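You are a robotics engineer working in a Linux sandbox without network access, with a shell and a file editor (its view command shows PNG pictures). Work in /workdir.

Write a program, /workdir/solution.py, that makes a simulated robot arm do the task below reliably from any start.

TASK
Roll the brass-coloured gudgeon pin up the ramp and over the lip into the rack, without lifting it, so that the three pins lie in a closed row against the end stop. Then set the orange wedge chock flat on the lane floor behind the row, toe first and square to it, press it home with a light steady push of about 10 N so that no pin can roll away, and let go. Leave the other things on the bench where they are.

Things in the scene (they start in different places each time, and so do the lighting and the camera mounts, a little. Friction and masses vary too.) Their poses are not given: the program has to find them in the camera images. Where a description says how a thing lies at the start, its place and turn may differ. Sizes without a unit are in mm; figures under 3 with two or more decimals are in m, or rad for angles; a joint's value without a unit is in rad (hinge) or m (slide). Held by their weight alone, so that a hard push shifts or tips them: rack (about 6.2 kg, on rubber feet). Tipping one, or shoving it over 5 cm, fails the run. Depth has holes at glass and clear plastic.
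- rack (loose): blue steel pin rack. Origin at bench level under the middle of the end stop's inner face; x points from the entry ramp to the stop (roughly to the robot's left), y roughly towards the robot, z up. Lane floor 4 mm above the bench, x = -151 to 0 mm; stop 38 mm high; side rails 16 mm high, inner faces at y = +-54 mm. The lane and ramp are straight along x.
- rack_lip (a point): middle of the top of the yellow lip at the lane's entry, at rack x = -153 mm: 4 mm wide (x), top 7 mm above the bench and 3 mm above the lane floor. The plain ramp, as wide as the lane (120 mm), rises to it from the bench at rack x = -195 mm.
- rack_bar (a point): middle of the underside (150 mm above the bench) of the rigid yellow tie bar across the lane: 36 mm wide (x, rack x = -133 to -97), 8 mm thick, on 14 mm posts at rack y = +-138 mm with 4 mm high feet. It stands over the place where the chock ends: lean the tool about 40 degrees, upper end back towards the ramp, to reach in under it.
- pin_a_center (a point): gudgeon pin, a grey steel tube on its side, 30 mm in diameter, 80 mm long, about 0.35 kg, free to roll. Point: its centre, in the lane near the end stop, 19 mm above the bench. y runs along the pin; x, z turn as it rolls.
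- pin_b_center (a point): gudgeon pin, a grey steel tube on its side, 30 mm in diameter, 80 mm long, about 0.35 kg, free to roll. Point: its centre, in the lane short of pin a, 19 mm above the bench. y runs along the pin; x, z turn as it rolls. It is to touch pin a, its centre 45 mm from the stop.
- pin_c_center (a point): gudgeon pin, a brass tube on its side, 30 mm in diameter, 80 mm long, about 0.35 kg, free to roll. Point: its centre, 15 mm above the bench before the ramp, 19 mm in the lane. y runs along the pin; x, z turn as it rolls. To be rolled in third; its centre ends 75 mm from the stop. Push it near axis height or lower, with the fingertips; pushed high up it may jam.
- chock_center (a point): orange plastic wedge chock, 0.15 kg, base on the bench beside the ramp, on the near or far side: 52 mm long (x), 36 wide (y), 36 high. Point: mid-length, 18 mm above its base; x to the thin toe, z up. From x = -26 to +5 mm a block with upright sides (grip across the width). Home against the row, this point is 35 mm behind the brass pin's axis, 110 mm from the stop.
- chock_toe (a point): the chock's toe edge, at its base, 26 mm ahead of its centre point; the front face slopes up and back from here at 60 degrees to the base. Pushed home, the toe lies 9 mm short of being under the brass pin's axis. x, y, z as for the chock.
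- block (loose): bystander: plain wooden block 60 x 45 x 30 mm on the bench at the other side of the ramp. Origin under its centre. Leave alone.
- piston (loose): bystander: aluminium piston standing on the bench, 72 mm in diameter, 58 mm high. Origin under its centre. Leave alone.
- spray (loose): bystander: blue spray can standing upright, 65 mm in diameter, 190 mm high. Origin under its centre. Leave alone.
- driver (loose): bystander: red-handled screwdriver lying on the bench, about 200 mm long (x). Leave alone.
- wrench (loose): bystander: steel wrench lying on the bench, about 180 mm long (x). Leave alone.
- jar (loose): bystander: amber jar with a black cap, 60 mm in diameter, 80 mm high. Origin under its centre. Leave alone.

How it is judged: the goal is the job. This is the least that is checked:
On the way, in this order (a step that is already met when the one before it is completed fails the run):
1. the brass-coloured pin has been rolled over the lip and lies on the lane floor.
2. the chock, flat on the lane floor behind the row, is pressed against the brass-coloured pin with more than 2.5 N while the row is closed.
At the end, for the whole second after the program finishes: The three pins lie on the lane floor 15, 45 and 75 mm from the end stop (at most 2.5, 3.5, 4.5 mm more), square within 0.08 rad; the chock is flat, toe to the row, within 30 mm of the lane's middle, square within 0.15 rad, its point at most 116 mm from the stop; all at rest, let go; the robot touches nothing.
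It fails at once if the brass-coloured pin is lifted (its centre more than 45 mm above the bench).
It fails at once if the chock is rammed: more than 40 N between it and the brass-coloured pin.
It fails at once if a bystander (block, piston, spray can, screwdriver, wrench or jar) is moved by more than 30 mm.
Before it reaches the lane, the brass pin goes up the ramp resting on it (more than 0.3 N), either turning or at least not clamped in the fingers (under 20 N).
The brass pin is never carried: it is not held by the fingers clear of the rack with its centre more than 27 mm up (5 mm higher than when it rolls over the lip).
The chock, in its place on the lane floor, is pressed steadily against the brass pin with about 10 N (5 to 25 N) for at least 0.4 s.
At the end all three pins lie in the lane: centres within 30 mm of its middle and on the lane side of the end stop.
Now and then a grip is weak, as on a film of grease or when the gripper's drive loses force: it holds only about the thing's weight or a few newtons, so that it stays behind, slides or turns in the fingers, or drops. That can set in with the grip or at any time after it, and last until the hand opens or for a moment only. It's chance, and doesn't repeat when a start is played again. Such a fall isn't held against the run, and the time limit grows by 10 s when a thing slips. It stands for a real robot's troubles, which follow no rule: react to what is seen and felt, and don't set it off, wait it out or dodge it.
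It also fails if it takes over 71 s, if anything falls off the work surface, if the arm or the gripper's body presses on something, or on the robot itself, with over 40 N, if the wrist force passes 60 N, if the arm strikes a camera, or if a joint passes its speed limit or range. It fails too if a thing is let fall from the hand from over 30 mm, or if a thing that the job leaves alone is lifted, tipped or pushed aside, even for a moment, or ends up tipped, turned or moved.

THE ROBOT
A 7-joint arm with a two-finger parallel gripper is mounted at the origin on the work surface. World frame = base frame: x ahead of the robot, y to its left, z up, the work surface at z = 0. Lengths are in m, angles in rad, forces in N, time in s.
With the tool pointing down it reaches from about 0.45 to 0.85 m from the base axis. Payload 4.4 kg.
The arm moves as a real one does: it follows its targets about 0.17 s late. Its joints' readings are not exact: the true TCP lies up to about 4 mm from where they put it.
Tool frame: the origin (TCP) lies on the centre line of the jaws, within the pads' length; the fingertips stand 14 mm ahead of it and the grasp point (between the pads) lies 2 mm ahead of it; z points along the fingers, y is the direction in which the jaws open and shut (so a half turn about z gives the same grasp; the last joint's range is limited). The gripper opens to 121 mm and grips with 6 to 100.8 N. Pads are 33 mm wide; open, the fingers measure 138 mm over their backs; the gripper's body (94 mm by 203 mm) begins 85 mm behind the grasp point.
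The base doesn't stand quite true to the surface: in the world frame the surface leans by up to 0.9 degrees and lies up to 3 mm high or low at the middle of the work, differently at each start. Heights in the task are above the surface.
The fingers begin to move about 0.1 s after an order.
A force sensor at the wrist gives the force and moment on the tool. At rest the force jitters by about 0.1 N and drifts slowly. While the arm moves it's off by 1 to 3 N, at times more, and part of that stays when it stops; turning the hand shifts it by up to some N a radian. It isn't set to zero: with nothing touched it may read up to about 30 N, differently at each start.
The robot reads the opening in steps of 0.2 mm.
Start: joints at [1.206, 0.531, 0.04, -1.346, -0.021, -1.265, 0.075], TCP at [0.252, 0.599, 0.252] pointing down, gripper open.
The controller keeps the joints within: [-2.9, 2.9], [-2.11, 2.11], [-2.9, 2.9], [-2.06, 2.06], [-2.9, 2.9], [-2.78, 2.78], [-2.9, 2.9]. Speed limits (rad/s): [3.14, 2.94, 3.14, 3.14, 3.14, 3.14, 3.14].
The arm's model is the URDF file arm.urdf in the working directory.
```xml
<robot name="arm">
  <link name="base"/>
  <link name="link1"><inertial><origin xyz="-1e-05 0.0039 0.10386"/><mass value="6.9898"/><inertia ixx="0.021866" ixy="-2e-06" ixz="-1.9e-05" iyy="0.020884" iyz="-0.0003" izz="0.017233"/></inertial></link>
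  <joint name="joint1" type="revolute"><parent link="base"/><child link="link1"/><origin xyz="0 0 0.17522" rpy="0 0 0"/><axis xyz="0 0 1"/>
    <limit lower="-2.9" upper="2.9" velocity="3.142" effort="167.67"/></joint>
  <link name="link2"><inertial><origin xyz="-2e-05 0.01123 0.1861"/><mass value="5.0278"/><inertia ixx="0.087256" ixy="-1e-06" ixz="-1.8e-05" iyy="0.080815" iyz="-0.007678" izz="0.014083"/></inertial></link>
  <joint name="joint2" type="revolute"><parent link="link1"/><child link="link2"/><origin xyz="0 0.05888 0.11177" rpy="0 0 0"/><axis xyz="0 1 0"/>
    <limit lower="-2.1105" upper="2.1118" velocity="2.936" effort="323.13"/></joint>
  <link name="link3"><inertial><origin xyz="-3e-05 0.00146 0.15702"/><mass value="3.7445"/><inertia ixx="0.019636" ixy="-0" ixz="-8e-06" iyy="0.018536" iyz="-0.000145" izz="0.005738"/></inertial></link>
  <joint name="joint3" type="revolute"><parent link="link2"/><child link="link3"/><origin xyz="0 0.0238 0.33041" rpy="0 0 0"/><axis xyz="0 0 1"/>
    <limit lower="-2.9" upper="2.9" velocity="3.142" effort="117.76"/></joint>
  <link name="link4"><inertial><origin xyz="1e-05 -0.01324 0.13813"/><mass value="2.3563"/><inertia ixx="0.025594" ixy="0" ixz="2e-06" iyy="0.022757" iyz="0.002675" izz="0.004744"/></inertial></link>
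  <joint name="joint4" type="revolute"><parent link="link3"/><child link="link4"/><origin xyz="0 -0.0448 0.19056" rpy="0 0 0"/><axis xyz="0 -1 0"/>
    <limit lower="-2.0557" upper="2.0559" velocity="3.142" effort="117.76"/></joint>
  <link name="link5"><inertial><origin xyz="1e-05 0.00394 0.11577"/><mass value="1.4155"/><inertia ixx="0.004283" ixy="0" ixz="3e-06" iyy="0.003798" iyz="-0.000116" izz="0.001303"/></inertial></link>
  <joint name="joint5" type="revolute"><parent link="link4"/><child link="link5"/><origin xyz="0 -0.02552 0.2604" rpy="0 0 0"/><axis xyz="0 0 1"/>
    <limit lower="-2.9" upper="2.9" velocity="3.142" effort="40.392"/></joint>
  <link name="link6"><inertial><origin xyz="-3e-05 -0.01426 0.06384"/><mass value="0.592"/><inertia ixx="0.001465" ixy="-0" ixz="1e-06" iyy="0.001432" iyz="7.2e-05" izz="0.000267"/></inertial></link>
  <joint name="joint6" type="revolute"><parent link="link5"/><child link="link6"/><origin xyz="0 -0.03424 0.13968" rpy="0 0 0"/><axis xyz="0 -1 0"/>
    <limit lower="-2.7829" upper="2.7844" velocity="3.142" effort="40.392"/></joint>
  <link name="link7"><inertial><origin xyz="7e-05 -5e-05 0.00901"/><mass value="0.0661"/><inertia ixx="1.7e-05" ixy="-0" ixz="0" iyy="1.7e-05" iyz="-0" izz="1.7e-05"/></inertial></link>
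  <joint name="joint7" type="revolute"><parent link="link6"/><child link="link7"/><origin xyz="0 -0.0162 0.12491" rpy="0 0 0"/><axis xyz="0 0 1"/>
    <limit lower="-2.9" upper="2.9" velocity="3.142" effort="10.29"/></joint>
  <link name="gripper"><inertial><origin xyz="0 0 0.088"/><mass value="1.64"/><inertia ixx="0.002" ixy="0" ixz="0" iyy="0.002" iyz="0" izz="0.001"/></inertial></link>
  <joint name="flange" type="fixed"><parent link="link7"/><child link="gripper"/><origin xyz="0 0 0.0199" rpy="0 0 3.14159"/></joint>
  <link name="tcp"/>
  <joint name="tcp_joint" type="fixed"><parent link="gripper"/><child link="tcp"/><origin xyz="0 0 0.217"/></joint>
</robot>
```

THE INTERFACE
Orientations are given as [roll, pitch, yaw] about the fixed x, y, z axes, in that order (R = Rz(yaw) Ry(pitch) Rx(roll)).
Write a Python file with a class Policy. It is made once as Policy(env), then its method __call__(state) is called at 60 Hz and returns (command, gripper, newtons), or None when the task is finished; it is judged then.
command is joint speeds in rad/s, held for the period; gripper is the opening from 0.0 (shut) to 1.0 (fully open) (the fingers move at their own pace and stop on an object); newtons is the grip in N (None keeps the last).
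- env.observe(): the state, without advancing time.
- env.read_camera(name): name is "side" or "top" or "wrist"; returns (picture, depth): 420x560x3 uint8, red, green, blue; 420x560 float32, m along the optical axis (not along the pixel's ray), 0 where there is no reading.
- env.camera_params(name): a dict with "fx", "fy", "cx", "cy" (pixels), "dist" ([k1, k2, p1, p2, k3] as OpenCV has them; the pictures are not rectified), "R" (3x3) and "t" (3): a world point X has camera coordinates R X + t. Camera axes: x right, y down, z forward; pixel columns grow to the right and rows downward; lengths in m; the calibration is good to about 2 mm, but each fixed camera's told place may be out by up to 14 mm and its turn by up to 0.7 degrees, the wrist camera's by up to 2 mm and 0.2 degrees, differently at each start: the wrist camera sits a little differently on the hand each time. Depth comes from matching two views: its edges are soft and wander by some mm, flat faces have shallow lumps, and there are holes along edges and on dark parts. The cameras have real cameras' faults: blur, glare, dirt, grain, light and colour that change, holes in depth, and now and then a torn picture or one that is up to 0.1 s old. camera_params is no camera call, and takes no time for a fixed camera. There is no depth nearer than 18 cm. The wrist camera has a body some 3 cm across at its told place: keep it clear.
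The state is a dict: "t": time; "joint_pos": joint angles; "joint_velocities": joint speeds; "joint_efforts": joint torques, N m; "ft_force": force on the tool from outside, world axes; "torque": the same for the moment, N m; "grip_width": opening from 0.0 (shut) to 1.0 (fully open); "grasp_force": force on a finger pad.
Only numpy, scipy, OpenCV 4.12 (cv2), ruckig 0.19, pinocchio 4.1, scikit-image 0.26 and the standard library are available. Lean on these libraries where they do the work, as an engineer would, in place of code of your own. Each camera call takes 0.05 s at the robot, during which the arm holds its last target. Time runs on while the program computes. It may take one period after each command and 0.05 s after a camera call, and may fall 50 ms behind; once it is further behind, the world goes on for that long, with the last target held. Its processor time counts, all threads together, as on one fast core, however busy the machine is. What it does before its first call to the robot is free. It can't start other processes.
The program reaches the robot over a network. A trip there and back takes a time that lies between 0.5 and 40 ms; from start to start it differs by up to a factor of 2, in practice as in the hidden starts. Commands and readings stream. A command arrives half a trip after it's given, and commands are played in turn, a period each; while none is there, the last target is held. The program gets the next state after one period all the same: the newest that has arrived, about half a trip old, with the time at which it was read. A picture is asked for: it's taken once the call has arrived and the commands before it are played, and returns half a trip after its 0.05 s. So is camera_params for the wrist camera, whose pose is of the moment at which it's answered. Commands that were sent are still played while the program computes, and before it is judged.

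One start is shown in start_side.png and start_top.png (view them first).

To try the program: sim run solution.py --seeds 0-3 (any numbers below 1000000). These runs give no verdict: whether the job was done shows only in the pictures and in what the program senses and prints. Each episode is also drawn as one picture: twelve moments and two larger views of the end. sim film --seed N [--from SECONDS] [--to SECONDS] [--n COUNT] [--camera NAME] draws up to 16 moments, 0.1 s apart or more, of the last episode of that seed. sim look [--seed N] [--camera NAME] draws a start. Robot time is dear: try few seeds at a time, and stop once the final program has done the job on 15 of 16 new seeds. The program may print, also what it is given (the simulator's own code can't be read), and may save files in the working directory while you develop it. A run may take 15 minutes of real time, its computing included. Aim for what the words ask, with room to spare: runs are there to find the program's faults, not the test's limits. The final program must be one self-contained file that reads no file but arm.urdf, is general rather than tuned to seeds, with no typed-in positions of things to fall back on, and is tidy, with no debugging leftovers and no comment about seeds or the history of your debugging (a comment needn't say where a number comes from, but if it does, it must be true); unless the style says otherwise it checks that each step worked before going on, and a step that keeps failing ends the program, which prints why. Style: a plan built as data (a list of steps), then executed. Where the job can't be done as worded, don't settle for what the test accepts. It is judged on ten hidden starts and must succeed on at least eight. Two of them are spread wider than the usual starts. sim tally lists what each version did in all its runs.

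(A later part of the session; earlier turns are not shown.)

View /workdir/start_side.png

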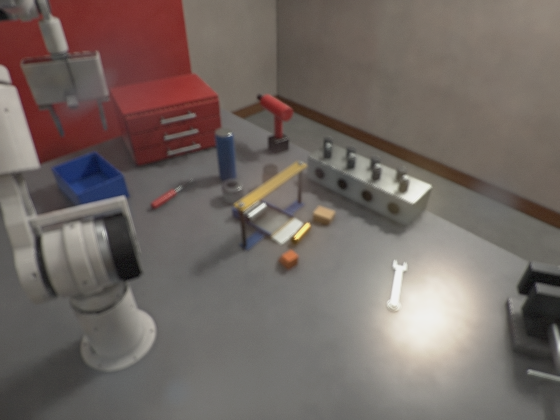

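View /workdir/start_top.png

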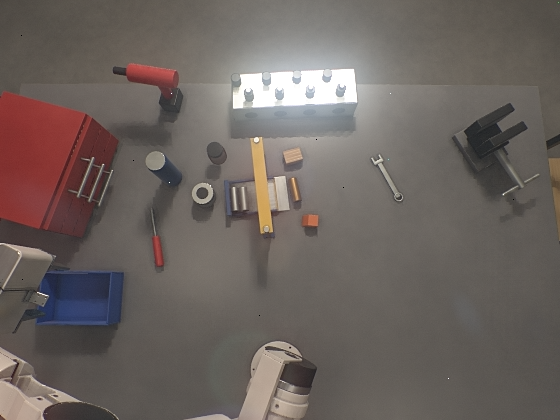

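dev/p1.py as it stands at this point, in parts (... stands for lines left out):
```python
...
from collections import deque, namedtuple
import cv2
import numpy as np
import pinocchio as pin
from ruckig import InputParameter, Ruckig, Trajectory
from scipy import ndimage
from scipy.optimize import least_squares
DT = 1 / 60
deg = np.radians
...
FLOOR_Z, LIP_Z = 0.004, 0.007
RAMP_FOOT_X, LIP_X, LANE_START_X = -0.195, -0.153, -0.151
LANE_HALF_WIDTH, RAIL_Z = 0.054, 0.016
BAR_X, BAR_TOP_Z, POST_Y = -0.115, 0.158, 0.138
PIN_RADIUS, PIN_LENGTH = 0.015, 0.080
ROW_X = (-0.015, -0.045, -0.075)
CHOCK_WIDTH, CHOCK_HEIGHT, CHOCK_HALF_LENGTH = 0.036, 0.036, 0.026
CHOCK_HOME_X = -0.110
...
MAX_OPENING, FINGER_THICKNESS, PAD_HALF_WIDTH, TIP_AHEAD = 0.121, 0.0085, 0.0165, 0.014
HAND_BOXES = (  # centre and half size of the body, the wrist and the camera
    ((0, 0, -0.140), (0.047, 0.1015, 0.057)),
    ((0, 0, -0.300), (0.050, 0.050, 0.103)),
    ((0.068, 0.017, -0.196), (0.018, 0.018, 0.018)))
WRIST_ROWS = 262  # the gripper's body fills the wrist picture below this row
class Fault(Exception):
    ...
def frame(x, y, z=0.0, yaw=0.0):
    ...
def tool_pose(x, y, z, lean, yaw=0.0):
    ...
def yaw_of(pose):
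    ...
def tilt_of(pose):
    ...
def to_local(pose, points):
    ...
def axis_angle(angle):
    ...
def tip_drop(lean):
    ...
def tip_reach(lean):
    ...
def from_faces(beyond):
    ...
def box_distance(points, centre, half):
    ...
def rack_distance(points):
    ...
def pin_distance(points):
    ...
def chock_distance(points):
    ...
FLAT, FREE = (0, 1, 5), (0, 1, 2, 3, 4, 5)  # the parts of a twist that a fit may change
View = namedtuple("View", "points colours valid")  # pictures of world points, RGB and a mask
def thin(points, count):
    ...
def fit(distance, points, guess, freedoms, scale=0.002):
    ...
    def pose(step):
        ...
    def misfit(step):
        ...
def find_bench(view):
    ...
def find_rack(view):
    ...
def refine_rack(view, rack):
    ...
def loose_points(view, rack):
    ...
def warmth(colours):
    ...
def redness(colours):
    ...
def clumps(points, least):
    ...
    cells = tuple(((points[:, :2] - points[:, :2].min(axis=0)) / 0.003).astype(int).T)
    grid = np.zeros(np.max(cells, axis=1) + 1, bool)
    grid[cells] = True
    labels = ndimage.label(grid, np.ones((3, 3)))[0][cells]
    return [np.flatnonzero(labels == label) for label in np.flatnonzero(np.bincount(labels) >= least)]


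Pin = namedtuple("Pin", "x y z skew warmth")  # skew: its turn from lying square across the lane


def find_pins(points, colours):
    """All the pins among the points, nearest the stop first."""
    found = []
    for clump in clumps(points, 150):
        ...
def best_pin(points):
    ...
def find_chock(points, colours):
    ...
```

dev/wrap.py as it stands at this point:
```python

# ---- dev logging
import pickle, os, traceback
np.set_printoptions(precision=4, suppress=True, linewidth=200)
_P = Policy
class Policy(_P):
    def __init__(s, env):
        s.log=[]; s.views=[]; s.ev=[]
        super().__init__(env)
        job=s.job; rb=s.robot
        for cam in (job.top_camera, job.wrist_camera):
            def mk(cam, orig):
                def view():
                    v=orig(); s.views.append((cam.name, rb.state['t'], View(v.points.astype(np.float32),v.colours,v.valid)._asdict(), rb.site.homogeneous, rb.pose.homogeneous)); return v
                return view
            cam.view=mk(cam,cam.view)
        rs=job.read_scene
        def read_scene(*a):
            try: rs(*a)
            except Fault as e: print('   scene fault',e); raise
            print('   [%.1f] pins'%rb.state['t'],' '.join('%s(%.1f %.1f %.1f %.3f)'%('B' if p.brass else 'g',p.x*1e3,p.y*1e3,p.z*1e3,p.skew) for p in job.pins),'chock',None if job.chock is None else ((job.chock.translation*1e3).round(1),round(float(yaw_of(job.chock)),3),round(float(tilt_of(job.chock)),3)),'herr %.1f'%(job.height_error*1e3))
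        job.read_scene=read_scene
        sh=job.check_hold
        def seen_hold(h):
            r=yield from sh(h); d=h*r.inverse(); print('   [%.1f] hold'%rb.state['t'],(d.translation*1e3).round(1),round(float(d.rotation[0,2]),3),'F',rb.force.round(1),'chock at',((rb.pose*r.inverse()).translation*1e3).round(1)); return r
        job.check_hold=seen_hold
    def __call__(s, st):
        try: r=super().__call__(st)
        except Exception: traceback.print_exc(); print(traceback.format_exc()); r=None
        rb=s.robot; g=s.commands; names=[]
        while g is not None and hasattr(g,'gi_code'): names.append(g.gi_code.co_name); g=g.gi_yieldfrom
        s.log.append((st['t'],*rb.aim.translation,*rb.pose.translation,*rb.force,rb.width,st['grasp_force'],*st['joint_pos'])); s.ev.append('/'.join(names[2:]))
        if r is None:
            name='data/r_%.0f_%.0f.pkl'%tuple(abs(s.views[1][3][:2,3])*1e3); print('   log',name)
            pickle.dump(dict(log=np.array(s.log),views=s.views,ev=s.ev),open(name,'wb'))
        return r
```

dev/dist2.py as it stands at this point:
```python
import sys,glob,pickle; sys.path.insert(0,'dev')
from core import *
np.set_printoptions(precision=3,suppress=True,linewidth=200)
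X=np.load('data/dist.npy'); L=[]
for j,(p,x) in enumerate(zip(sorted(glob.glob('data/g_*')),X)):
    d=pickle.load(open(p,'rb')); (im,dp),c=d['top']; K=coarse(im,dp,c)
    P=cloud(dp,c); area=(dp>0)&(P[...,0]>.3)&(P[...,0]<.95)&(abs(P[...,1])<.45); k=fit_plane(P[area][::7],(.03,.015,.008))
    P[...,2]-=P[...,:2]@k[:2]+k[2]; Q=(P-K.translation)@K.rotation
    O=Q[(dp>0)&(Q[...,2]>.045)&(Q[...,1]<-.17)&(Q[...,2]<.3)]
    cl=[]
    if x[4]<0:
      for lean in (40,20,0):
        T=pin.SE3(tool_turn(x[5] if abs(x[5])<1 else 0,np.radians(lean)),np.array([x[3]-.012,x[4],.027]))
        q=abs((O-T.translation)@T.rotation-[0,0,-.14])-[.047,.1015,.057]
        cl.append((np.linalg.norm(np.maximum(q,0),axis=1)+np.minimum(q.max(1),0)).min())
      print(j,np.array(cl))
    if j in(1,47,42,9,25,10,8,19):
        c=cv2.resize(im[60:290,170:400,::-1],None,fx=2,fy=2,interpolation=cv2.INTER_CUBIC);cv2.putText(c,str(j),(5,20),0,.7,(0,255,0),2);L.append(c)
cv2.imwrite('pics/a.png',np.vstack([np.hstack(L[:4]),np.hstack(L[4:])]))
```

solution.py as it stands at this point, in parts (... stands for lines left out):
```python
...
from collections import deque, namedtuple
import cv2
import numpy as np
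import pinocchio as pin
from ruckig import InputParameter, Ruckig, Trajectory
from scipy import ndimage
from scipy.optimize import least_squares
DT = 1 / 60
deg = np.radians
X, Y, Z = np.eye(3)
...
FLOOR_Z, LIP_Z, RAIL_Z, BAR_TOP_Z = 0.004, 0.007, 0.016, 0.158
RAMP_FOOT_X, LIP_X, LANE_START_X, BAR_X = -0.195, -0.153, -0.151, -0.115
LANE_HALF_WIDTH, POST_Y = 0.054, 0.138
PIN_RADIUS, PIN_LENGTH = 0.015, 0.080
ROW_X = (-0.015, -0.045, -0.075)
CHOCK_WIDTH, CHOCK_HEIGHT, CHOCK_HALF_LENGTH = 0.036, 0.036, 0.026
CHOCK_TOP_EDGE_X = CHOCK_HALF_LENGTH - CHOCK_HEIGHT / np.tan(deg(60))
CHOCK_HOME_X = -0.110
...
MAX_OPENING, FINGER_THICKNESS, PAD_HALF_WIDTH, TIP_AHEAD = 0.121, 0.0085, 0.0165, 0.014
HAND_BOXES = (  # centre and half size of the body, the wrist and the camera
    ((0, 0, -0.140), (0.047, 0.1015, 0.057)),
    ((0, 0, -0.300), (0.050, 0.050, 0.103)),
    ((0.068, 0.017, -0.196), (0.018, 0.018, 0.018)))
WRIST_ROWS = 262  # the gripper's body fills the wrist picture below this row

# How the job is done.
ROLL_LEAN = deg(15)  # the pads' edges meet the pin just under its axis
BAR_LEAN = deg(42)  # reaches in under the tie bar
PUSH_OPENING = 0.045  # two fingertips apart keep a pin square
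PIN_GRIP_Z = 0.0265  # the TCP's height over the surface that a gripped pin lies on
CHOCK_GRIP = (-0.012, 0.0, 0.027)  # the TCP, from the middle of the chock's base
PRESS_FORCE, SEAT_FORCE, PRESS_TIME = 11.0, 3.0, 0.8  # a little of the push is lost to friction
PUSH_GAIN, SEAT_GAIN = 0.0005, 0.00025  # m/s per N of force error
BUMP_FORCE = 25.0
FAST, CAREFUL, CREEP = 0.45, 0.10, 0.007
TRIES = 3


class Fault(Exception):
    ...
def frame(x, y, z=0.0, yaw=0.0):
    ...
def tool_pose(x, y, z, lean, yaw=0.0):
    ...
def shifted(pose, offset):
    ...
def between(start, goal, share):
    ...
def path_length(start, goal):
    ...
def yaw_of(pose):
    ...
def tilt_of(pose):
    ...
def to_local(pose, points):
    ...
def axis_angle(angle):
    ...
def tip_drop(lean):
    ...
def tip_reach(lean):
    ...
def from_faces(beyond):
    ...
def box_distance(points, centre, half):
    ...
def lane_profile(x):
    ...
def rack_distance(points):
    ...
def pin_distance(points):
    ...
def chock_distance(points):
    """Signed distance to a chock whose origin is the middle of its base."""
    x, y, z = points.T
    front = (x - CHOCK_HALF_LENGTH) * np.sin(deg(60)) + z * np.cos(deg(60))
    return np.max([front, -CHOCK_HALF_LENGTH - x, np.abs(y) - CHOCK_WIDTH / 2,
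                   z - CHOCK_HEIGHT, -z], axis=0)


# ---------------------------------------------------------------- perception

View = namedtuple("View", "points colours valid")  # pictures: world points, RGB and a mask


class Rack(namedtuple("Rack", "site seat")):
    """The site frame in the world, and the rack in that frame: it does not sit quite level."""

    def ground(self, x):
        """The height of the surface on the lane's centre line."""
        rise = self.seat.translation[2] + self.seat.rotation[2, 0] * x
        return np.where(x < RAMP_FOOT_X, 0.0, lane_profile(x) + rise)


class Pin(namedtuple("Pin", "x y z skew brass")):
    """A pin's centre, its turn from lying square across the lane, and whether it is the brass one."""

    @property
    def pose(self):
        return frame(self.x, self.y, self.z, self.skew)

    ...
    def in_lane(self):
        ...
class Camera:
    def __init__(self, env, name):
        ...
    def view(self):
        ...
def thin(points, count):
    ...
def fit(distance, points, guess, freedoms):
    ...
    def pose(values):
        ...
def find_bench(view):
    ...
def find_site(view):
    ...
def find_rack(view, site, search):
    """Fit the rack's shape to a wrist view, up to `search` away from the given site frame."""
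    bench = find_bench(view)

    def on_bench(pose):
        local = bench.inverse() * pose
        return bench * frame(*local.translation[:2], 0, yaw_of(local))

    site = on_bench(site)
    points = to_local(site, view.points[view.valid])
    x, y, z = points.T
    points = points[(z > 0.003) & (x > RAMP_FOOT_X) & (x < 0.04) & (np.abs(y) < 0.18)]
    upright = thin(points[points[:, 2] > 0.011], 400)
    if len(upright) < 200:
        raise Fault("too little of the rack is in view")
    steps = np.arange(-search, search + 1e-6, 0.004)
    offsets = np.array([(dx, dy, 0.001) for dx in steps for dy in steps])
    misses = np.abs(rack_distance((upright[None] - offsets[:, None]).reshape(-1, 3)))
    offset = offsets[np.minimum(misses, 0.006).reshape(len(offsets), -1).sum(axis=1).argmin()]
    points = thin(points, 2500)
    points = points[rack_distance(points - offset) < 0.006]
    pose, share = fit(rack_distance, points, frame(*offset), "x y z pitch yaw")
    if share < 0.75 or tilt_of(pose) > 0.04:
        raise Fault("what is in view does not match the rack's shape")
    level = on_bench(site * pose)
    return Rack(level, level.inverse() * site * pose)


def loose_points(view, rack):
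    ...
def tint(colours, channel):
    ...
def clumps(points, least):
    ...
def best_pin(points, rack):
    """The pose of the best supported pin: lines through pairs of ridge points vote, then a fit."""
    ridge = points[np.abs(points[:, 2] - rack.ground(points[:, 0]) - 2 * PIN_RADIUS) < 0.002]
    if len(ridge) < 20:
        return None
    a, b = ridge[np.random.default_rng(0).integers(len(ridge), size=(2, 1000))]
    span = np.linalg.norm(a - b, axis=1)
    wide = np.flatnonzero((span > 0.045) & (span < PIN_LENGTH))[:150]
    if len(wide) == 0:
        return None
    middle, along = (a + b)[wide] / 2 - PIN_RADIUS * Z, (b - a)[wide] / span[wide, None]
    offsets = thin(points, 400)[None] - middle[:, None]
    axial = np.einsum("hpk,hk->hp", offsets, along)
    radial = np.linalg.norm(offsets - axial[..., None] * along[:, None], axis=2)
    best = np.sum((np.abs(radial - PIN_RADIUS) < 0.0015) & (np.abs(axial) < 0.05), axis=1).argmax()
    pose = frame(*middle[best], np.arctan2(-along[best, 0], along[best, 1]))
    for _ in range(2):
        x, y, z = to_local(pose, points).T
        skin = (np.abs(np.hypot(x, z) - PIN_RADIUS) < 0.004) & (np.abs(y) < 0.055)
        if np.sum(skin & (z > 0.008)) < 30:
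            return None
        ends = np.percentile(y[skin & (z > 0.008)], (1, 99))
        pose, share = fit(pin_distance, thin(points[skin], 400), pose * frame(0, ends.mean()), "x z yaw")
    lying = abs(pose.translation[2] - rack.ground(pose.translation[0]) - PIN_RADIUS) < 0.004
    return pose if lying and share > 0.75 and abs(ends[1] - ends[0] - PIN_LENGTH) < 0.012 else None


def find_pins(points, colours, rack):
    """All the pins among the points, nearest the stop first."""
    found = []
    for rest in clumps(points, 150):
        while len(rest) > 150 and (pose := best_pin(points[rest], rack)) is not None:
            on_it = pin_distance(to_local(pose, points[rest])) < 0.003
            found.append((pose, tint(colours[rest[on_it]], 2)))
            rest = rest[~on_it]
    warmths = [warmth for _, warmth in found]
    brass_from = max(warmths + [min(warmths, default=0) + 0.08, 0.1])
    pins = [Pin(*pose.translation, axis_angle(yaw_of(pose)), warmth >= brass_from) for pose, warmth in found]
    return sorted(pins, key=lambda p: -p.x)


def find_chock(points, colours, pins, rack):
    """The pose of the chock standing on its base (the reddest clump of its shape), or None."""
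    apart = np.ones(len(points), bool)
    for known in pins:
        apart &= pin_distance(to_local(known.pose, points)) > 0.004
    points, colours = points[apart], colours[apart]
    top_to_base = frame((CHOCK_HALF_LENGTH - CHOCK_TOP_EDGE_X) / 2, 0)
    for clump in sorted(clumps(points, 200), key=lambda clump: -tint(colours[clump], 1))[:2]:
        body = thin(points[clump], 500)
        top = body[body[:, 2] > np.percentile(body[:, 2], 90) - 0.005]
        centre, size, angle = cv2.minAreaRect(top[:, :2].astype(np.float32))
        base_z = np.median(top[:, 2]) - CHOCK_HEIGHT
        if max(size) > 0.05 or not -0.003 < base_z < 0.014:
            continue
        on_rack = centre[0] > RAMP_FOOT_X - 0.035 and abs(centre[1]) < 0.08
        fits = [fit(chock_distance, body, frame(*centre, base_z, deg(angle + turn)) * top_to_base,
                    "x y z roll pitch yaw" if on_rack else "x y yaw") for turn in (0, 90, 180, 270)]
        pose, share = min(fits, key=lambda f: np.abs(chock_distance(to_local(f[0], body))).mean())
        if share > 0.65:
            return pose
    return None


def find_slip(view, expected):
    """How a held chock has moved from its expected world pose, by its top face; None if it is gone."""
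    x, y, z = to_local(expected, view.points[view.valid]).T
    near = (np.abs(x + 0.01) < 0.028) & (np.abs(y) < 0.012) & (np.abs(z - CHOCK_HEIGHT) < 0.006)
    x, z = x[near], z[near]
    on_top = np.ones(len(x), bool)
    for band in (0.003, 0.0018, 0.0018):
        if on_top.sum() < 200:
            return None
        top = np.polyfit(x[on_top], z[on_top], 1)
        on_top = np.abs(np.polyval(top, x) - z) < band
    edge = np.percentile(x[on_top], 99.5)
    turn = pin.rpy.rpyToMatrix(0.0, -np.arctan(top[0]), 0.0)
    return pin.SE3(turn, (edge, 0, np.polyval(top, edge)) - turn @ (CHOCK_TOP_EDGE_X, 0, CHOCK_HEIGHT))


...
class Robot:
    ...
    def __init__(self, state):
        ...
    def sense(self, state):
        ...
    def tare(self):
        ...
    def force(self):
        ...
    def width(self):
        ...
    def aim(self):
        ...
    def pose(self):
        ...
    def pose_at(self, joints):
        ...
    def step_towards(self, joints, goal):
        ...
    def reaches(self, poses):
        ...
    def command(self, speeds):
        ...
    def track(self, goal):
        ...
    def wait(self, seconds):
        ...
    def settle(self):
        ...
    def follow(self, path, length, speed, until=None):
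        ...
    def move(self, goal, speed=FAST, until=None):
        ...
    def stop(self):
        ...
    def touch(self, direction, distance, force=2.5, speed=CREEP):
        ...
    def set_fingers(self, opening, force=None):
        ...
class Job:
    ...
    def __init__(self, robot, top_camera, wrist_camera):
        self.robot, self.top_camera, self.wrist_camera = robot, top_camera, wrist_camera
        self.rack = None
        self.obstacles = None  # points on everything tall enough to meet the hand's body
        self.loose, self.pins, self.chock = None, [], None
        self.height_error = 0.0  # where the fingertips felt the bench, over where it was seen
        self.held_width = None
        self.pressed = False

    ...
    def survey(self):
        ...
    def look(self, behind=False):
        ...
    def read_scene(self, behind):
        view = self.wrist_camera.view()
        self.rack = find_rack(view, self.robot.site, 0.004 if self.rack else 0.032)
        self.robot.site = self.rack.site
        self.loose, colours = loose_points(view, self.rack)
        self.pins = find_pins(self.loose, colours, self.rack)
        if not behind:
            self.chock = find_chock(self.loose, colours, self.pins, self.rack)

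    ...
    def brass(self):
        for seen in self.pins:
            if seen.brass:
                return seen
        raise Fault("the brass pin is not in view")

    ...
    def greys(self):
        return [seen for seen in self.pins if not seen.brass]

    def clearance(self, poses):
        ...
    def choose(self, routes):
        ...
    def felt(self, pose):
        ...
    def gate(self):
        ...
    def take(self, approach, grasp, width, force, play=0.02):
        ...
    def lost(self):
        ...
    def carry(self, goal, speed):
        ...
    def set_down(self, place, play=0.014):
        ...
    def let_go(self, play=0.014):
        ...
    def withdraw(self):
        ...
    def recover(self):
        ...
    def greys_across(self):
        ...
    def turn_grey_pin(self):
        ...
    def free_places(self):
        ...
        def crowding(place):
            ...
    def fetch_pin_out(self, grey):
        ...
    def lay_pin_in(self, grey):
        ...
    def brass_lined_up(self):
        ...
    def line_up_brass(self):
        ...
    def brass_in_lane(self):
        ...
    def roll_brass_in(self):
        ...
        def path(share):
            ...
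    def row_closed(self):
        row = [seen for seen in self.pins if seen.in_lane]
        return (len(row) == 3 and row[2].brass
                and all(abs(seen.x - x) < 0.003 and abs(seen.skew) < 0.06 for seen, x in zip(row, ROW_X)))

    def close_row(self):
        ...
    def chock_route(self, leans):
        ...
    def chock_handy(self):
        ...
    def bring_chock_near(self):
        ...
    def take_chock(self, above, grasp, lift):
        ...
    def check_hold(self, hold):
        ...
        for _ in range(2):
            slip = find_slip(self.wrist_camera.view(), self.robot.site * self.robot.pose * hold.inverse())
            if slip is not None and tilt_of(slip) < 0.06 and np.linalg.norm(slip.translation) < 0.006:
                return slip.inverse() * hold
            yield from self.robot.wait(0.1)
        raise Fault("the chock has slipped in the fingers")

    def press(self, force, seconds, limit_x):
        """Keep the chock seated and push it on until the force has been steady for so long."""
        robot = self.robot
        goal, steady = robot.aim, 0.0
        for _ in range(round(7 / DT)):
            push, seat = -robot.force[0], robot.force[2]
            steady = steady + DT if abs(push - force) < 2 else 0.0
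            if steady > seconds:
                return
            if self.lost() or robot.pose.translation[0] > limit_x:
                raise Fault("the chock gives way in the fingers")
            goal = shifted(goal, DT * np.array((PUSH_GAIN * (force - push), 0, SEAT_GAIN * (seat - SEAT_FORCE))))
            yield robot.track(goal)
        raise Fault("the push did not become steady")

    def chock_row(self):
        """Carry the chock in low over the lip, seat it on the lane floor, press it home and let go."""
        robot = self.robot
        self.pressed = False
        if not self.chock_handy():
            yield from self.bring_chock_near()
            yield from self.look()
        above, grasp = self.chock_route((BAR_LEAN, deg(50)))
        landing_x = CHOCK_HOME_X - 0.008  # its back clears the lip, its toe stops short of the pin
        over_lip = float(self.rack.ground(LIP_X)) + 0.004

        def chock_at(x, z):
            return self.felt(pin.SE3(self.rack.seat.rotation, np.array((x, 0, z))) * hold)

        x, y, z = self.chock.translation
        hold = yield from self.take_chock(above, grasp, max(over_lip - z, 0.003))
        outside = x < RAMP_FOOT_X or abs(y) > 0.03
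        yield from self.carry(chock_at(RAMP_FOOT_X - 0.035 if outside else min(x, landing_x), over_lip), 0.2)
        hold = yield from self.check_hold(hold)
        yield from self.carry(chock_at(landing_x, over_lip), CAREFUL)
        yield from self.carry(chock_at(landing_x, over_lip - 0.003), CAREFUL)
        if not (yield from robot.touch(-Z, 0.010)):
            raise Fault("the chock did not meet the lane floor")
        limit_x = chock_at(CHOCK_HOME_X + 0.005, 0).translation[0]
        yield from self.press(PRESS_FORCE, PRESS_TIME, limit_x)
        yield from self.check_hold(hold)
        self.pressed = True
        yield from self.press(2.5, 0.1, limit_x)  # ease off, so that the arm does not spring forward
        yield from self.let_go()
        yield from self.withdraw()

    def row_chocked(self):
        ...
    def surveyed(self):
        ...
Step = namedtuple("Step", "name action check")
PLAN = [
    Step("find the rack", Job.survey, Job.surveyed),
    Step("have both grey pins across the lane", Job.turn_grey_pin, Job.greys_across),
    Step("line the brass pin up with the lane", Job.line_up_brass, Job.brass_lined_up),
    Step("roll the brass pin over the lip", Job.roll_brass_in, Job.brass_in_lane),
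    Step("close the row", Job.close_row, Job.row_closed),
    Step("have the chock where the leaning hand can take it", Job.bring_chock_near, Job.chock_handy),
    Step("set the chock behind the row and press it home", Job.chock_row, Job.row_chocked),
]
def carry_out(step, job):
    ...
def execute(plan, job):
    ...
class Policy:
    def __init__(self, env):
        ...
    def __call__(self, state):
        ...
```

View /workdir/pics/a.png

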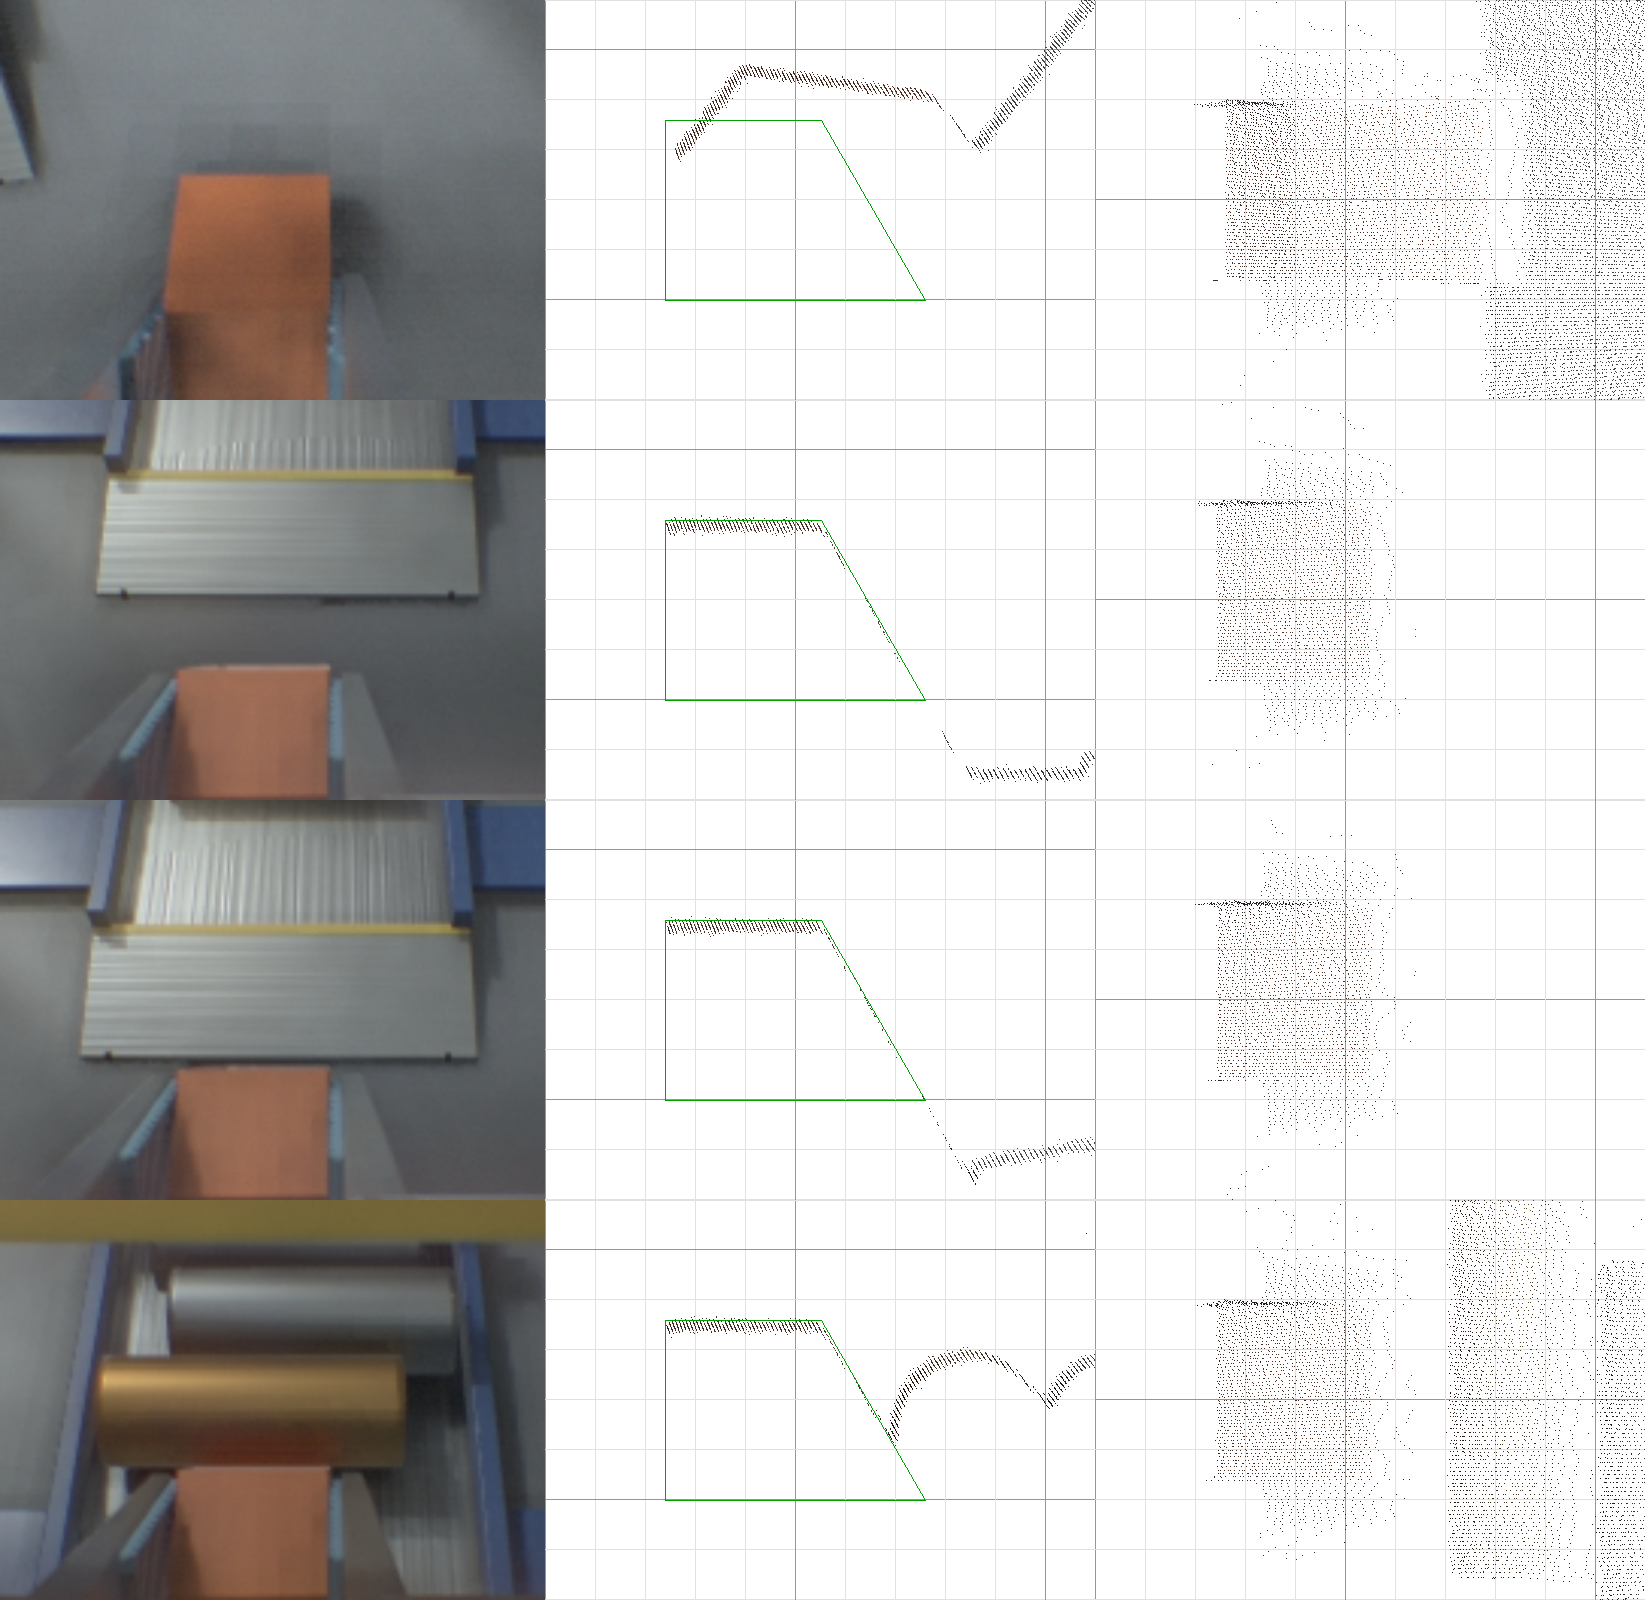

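```bash
cd /workdir; cat > dev/ed.py <<'E'
class Ed:
    def __init__(s,p): s.p=p; s.s=open(p).read()
    def rep(s,a,b):
        assert s.s.count(a)==1,(s.s.count(a),a); s.s=s.s.replace(a,b)
    def between(s,a,b,new):
        i=s.s.index(a); j=s.s.index(b,i); s.s=s.s[:i]+new+s.s[j:]
    def save(s): open(s.p,'w').write(s.s)
E
python - <<'E'
import sys; sys.path.insert(0,'dev')
from ed import Ed
e=Ed('solution.py')
e.rep("""    on_top = np.ones(len(x), bool)
    for band in (0.003, 0.0018, 0.0018):
        if on_top.sum() < 200:
            return None
        top = np.polyfit(x[on_top], z[on_top], 1)
""","""    on_top = np.ones(len(x), bool)
    for band in (0.003, 0.0018, 0.0018):
        inner = on_top & (x < CHOCK_TOP_EDGE_X - 0.004)
        if inner.sum() < 200:
            return None
        top = np.polyfit(x[inner], z[inner], 1)
""")
e.rep("        yield from self.press(2.5, 0.1, limit_x)  # ease off, so that the arm does not spring forward\n","        yield from robot.stop()  # ease off, so that the arm does not spring forward\n        yield from robot.wait(0.2)\n")
e.rep("        limit_x = chock_at(CHOCK_HOME_X + 0.005, 0).translation[0]\n        yield from self.press(PRESS_FORCE, PRESS_TIME, limit_x)\n","        yield from self.press(limit_x=chock_at(CHOCK_HOME_X + 0.005, 0).translation[0])\n")
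e.rep("def press(self, force, seconds, limit_x)","def press(self, limit_x)")
e.rep("steady for so long.","steady for long enough.")
e.rep("abs(push - force) < 2","abs(push - PRESS_FORCE) < 2"); e.rep("steady > seconds","steady > PRESS_TIME")
e.rep("            goal = shifted(goal, DT * np.array((PUSH_GAIN * (force - push), 0, SEAT_GAIN * (seat - SEAT_FORCE))))\n","            velocity = PUSH_GAIN * (PRESS_FORCE - push) * X + SEAT_GAIN * (seat - SEAT_FORCE) * Z\n            goal = shifted(goal, velocity * DT)\n")
e.rep("11.0, 3.0, 0.8","11.5, 3.0, 0.8")
e.rep('"x y z skew brass")','"x y z skew warmth")')
e.rep("and whether it is the brass one.","and how yellow it looks.")
e.between("            found.append((pose, tint","def find_chock","""            found.append(Pin(*pose.translation, axis_angle(yaw_of(pose)), tint(colours[rest[on_it]], 2)))
            rest = rest[~on_it]
    return sorted(found, key=lambda seen: -seen.x)


""")
e.rep("""        if not behind:
            self.chock""","""        if len(self.pins) == 3:
            self.brass_warmth = np.mean(sorted(seen.warmth for seen in self.pins)[1:])
        if not behind:
            self.chock""")
e.rep("if seen.brass:","if seen.warmth > self.brass_warmth:")
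e.rep("if not seen.brass]","if seen.warmth <= self.brass_warmth]")
e.rep("row[2].brass","row[2] is self.brass")
e.rep("        self.height_error = 0.0","        self.brass_warmth = 0.15  # parts brass from steel; set anew whenever all three pins are seen\n        self.height_error = 0.0")
e.between("        pose, share = fit(pin_distance","def find_pins","""        pose, _ = fit(pin_distance, thin(points[skin], 400), pose * frame(0, ends.mean()), "x z yaw")
    x, y, z = to_local(pose, points).T
    back = (np.abs(x) < 0.012) & (np.abs(y) < 0.035) & (z > 0)
    rounded = np.sum(np.abs(np.hypot(x, z)[back] - PIN_RADIUS) < 0.0015) > 0.7 * back.sum()
    lying = abs(pose.translation[2] - rack.ground(pose.translation[0]) - PIN_RADIUS) < 0.004
    return pose if rounded and lying and abs(ends[1] - ends[0] - PIN_LENGTH) < 0.010 else None


""")
e.save()
e=Ed('dev/wrap.py'); e.rep("'B' if p.brass","'B' if p.warmth>job.brass_warmth"); e.rep("%.1f %.3f)'","%.1f %.3f w%.2f)'"); e.rep("p.skew)","p.skew,p.warmth)"); e.save()
E
cat > dev/replay.py <<'E'
import sys,pickle,glob; sys.path.insert(0,'.')
src=open('solution.py').read().replace("    return pose if rounded and","    LOG.append((pose.translation.round(3),round(np.mean(np.abs(np.hypot(x, z)[back] - PIN_RADIUS) < 0.0015),2),lying,round(ends[1]-ends[0],3)))\n    return pose if rounded and").replace("    if share < 0.75 or","    SH.append(round(share,2))\n    if share < 0.75 or").replace("        if share > 0.65:","        CS.append(round(share,2))\n        if share > 0.65:")
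LOG=[];SH=[];CS=[]; exec(src)
for p in sorted(glob.glob('data/r_*')):
  for n,t,v,site,pose in pickle.load(open(p,'rb'))['views']:
    if n!='wrist' or pose[2,3]<.1: continue
    v=View(v['points'].astype(float),v['colours'],v['valid']); r=find_rack(v,pin.SE3(site),.032); P,C=loose_points(v,r); ps=find_pins(P,C,r)
    if pose[2,3]<.14:
        c=find_chock(P,C,ps,r)
        if len(ps)!=3 or c is None: print('MISS',p,t,len(ps),c is None)
ok=[l for l in LOG if l[1]>.7 and l[2] and abs(l[3]-.08)<.01]
print('good round',np.percentile([l[1] for l in ok],(0,5,50)),'len',np.percentile([l[3] for l in ok],(0,5,50,95,100)))
print('bad',*[l for l in LOG if not(l[1]>.7 and l[2] and abs(l[3]-.08)<.01) and (l[1]>.55 or abs(l[3]-.08)<.012) and l[2]],sep='\n'); print('rack',min(SH),'chock',sorted(CS)[:8])
E
python dev/replay.py
cat > dev/reach.py <<'E'
import sys,pickle,glob; sys.path.insert(0,'.')
from solution import *
D=np.load('data/dist.npy'); D=D[(abs(D[:,5])<1)]
rng=np.random.default_rng(0)
W=np.c_[rng.uniform(.44,.68,120),rng.uniform(-.1,.3,120),deg(rng.uniform(76,117,120)),rng.uniform(-.28,-.2,120),rng.choice([-1,1],120)*rng.uniform(.1,.125,120),rng.uniform(-.4,.4,120)]
def go(g):
    for c in g: rb.state=dict(rb.state,joint_pos=rb.target.copy()); sp.append(abs(c[0]).max())
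for name,S in(('seen',D),('wide',W)):
  bad=0
  for x,y,yaw,cx,cy,ca in S:
    rb=Robot(dict(joint_pos=np.array([1.206,0.531,0.04,-1.346,-0.021,-1.265,0.075]),ft_force=np.zeros(3))); rb.site=frame(x,y,0,yaw); j=Job(rb,None,None); j.obstacles=np.array([[BAR_X-.018,v,.15] for v in np.arange(-.15,.151,.01)]); j.chock=frame(cx,cy,0,ca); sp=[]; out=[]
    try:
        go(rb.move(tool_pose(-.25,0,.25,deg(15)),.6))
        orb=[frame(LIP_X,0,0,deg(t))*frame(-LIP_X,0) for t in(0,-12,12,-24)]
        out.append('look'); go(rb.move(j.choose([o*tool_pose(-.333,0,.125,deg(28))] for o in orb)[0])); out.pop()
        if not rb.reaches([tool_pose(-.28,0,.02,ROLL_LEAN),tool_pose(-.18,0,.028,ROLL_LEAN)]): out.append('roll')
        if not rb.reaches([tool_pose(-.245,0,.04,BAR_LEAN),tool_pose(-.108,0,.03,BAR_LEAN)]): out.append('lane')
        if not any(rb.reaches([j.gate(),tool_pose(-.32,0,.03,deg(45),deg(a))]) and any(rb.reaches([tool_pose(-.31,0,.03,deg(l),deg(a-np.sign(a)*90))]) for l in(30,15,42,0)) for a in(-50,50)): out.append('stage')
        if not j.chock_handy():
            out.append('regrip')
            try: j.chock_route(deg((25,10,0,-10,-20,58)))
            except Fault: out.append('NOCHOCK')
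    except Fault as e: out.append(str(e))
    if out: print(name,np.round([x,y,np.degrees(yaw),np.degrees(ca)],2),rb.site.act(np.array([cx,cy,0]))[:2].round(2),out)
E
python dev/reach.py
```

```text
good round [0.9  0.91 0.94] len [0.075 0.076 0.077 0.078 0.079]
bad
(array([-0.257,  0.107,  0.017]), np.float64(0.59), np.True_, np.float64(0.058))
(array([-0.257,  0.111,  0.017]), np.float64(0.62), np.True_, np.float64(0.06))
(array([-0.257,  0.107,  0.017]), np.float64(0.61), np.True_, np.float64(0.057))
(array([-0.258,  0.115,  0.016]), np.float64(0.65), np.True_, np.float64(0.066))
(array([-0.257,  0.115,  0.016]), np.float64(0.65), np.True_, np.float64(0.065))
(array([-0.258,  0.117,  0.016]), np.float64(0.64), np.True_, np.float64(0.065))
(array([-0.24 ,  0.105,  0.016]), np.float64(0.64), np.True_, np.float64(0.065))
(array([-0.24 ,  0.095,  0.016]), np.float64(0.61), np.True_, np.float64(0.058))
(array([-0.239,  0.105,  0.017]), np.float64(0.62), np.True_, np.float64(0.064))
(array([-0.263,  0.104,  0.016]), np.float64(0.6), np.True_, np.float64(0.065))
(array([-0.26 ,  0.103,  0.016]), np.float64(0.6), np.True_, np.float64(0.061))
(array([-0.264,  0.114,  0.016]), np.float64(0.62), np.True_, np.float64(0.061))
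(array([-0.263,  0.109,  0.016]), np.float64(0.63), np.True_, np.float64(0.065))
(array([-0.212,  0.114,  0.016]), np.float64(0.64), np.True_, np.float64(0.065))
(array([-0.215,  0.118,  0.016]), np.float64(0.63), np.True_, np.float64(0.064))
(array([-0.215,  0.117,  0.016]), np.float64(0.62), np.True_, np.float64(0.066))
rack 0.96 chock [np.float64(0.96), np.float64(0.97), np.float64(0.97), np.float64(0.97), np.float64(0.98), np.float64(0.98), np.float64(0.98), np.float64(0.98)]
seen [  0.55   0.25  90.61 -14.95] [0.44 0.  ] ['regrip']
wide [  0.64   0.   109.35 -16.97] [ 0.61 -0.29] ['lane']
wide [ 6.2000e-01 -1.0000e-02  1.1346e+02 -1.1750e+01] [ 0.83 -0.21] ['lane', 'stage', 'regrip']
wide [ 6.6000e-01  2.0000e-02  1.1023e+02 -3.6700e+00] [ 0.64 -0.28] ['lane', 'stage']
wide [ 0.44  0.12 89.35 -1.89] [ 0.33 -0.13] ['regrip', 'NOCHOCK']
wide [  0.65   0.23 111.98   7.61] [0.86 0.02] ['regrip']
wide [  0.57   0.15  79.56 -12.82] [ 0.42 -0.08] ['regrip']
wide [  0.53   0.26  93.12 -18.91] [0.44 0.04] ['regrip']
wide [ 6.800e-01 -8.000e-02  9.820e+01  1.087e+01] [ 0.6  -0.35] ['lane', 'stage']
wide [ 0.6   0.23 76.01  0.46] [0.44 0.04] ['regrip']
wide [ 6.1000e-01 -1.0000e-01  1.0652e+02 -1.5880e+01] [ 0.56 -0.33] ['lane', 'stage']
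wide [ 6.500e-01 -5.000e-02  9.339e+01 -2.960e+00] [ 0.78 -0.32] ['regrip']
wide [  0.66   0.25 116.17  22.13] [0.87 0.07] ['regrip']
wide [ 5.3000e-01 -8.0000e-02  1.1593e+02 -3.2700e+00] [ 0.53 -0.35] ['stage']
wide [5.8000e-01 1.0000e-01 1.1347e+02 1.0000e+01] [ 0.78 -0.11] ['regrip']
wide [6.300e-01 4.000e-02 9.205e+01 1.643e+01] [ 0.76 -0.16] ['regrip']
wide [ 0.5   0.3  79.02 -1.53] [0.56 0.06] ['stage']
wide [6.500e-01 3.000e-02 9.552e+01 1.512e+01] [ 0.79 -0.16] ['regrip']
wide [ 0.55  0.17 81.03 18.89] [ 0.4  -0.03] ['regrip']
wide [ 6.0000e-01 -3.0000e-02  1.0986e+02  1.2020e+01] [ 0.57 -0.3 ] ['lane']
wide [  0.53   0.12 116.88   0.77] [ 0.74 -0.07] ['regrip']
wide [ 6.700e-01 -6.000e-02  9.401e+01  3.030e+00] [ 0.8  -0.29] ['regrip']
wide [ 0.54  0.13 81.22 -3.68] [ 0.4  -0.09] ['regrip']
wide [ 5.9000e-01 -1.0000e-01  1.0577e+02  2.2350e+01] [ 0.54 -0.36] ['lane', 'stage']
wide [  0.55   0.14 111.38  12.93] [ 0.74 -0.03] ['regrip']
wide [ 5.600e-01 -2.000e-02  9.586e+01  3.010e+00] [ 0.7  -0.28] ['regrip']
wide [ 6.6000e-01 -7.0000e-02  1.0367e+02 -1.7250e+01] [ 0.83 -0.28] ['lane', 'stage', 'regrip']
wide [ 6.6000e-01 -3.0000e-02  1.1469e+02 -1.1580e+01] [ 0.85 -0.19] ['look', 'no pose for the hand is both within reach and clear']
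wide [6.7000e-01 6.0000e-02 1.1222e+02 1.1350e+01] [ 0.87 -0.11] ['lane', 'stage', 'regrip']
wide [ 0.64  0.21 98.87 15.82] [0.79 0.02] ['regrip']
wide [ 6.3000e-01 -7.0000e-02  1.0539e+02  2.2540e+01] [ 0.59 -0.36] ['lane', 'regrip']
wide [ 6.6000e-01 -7.0000e-02  1.0249e+02  1.9210e+01] [ 0.6  -0.32] ['lane', 'stage', 'regrip']
wide [ 6.600e-01 -3.000e-02  9.955e+01  1.891e+01] [ 0.81 -0.28] ['regrip']
wide [ 0.45  0.17 92.16 12.59] [ 0.35 -0.07] ['regrip']
wide [ 6.2000e-01  3.0000e-02  1.1667e+02 -1.3890e+01] [ 0.81 -0.12] ['lane', 'stage', 'regrip']
wide [ 6.20e-01 -6.00e-02  8.16e+01  4.23e+00] [ 0.7  -0.35] ['regrip']
wide [ 6.6000e-01 -2.0000e-02  1.0535e+02  5.0500e+00] [ 0.82 -0.2 ] ['lane', 'regrip']
wide [  0.46   0.3   85.8  -15.53] [0.33 0.05] ['lane', 'stage', 'regrip', 'NOCHOCK']
```

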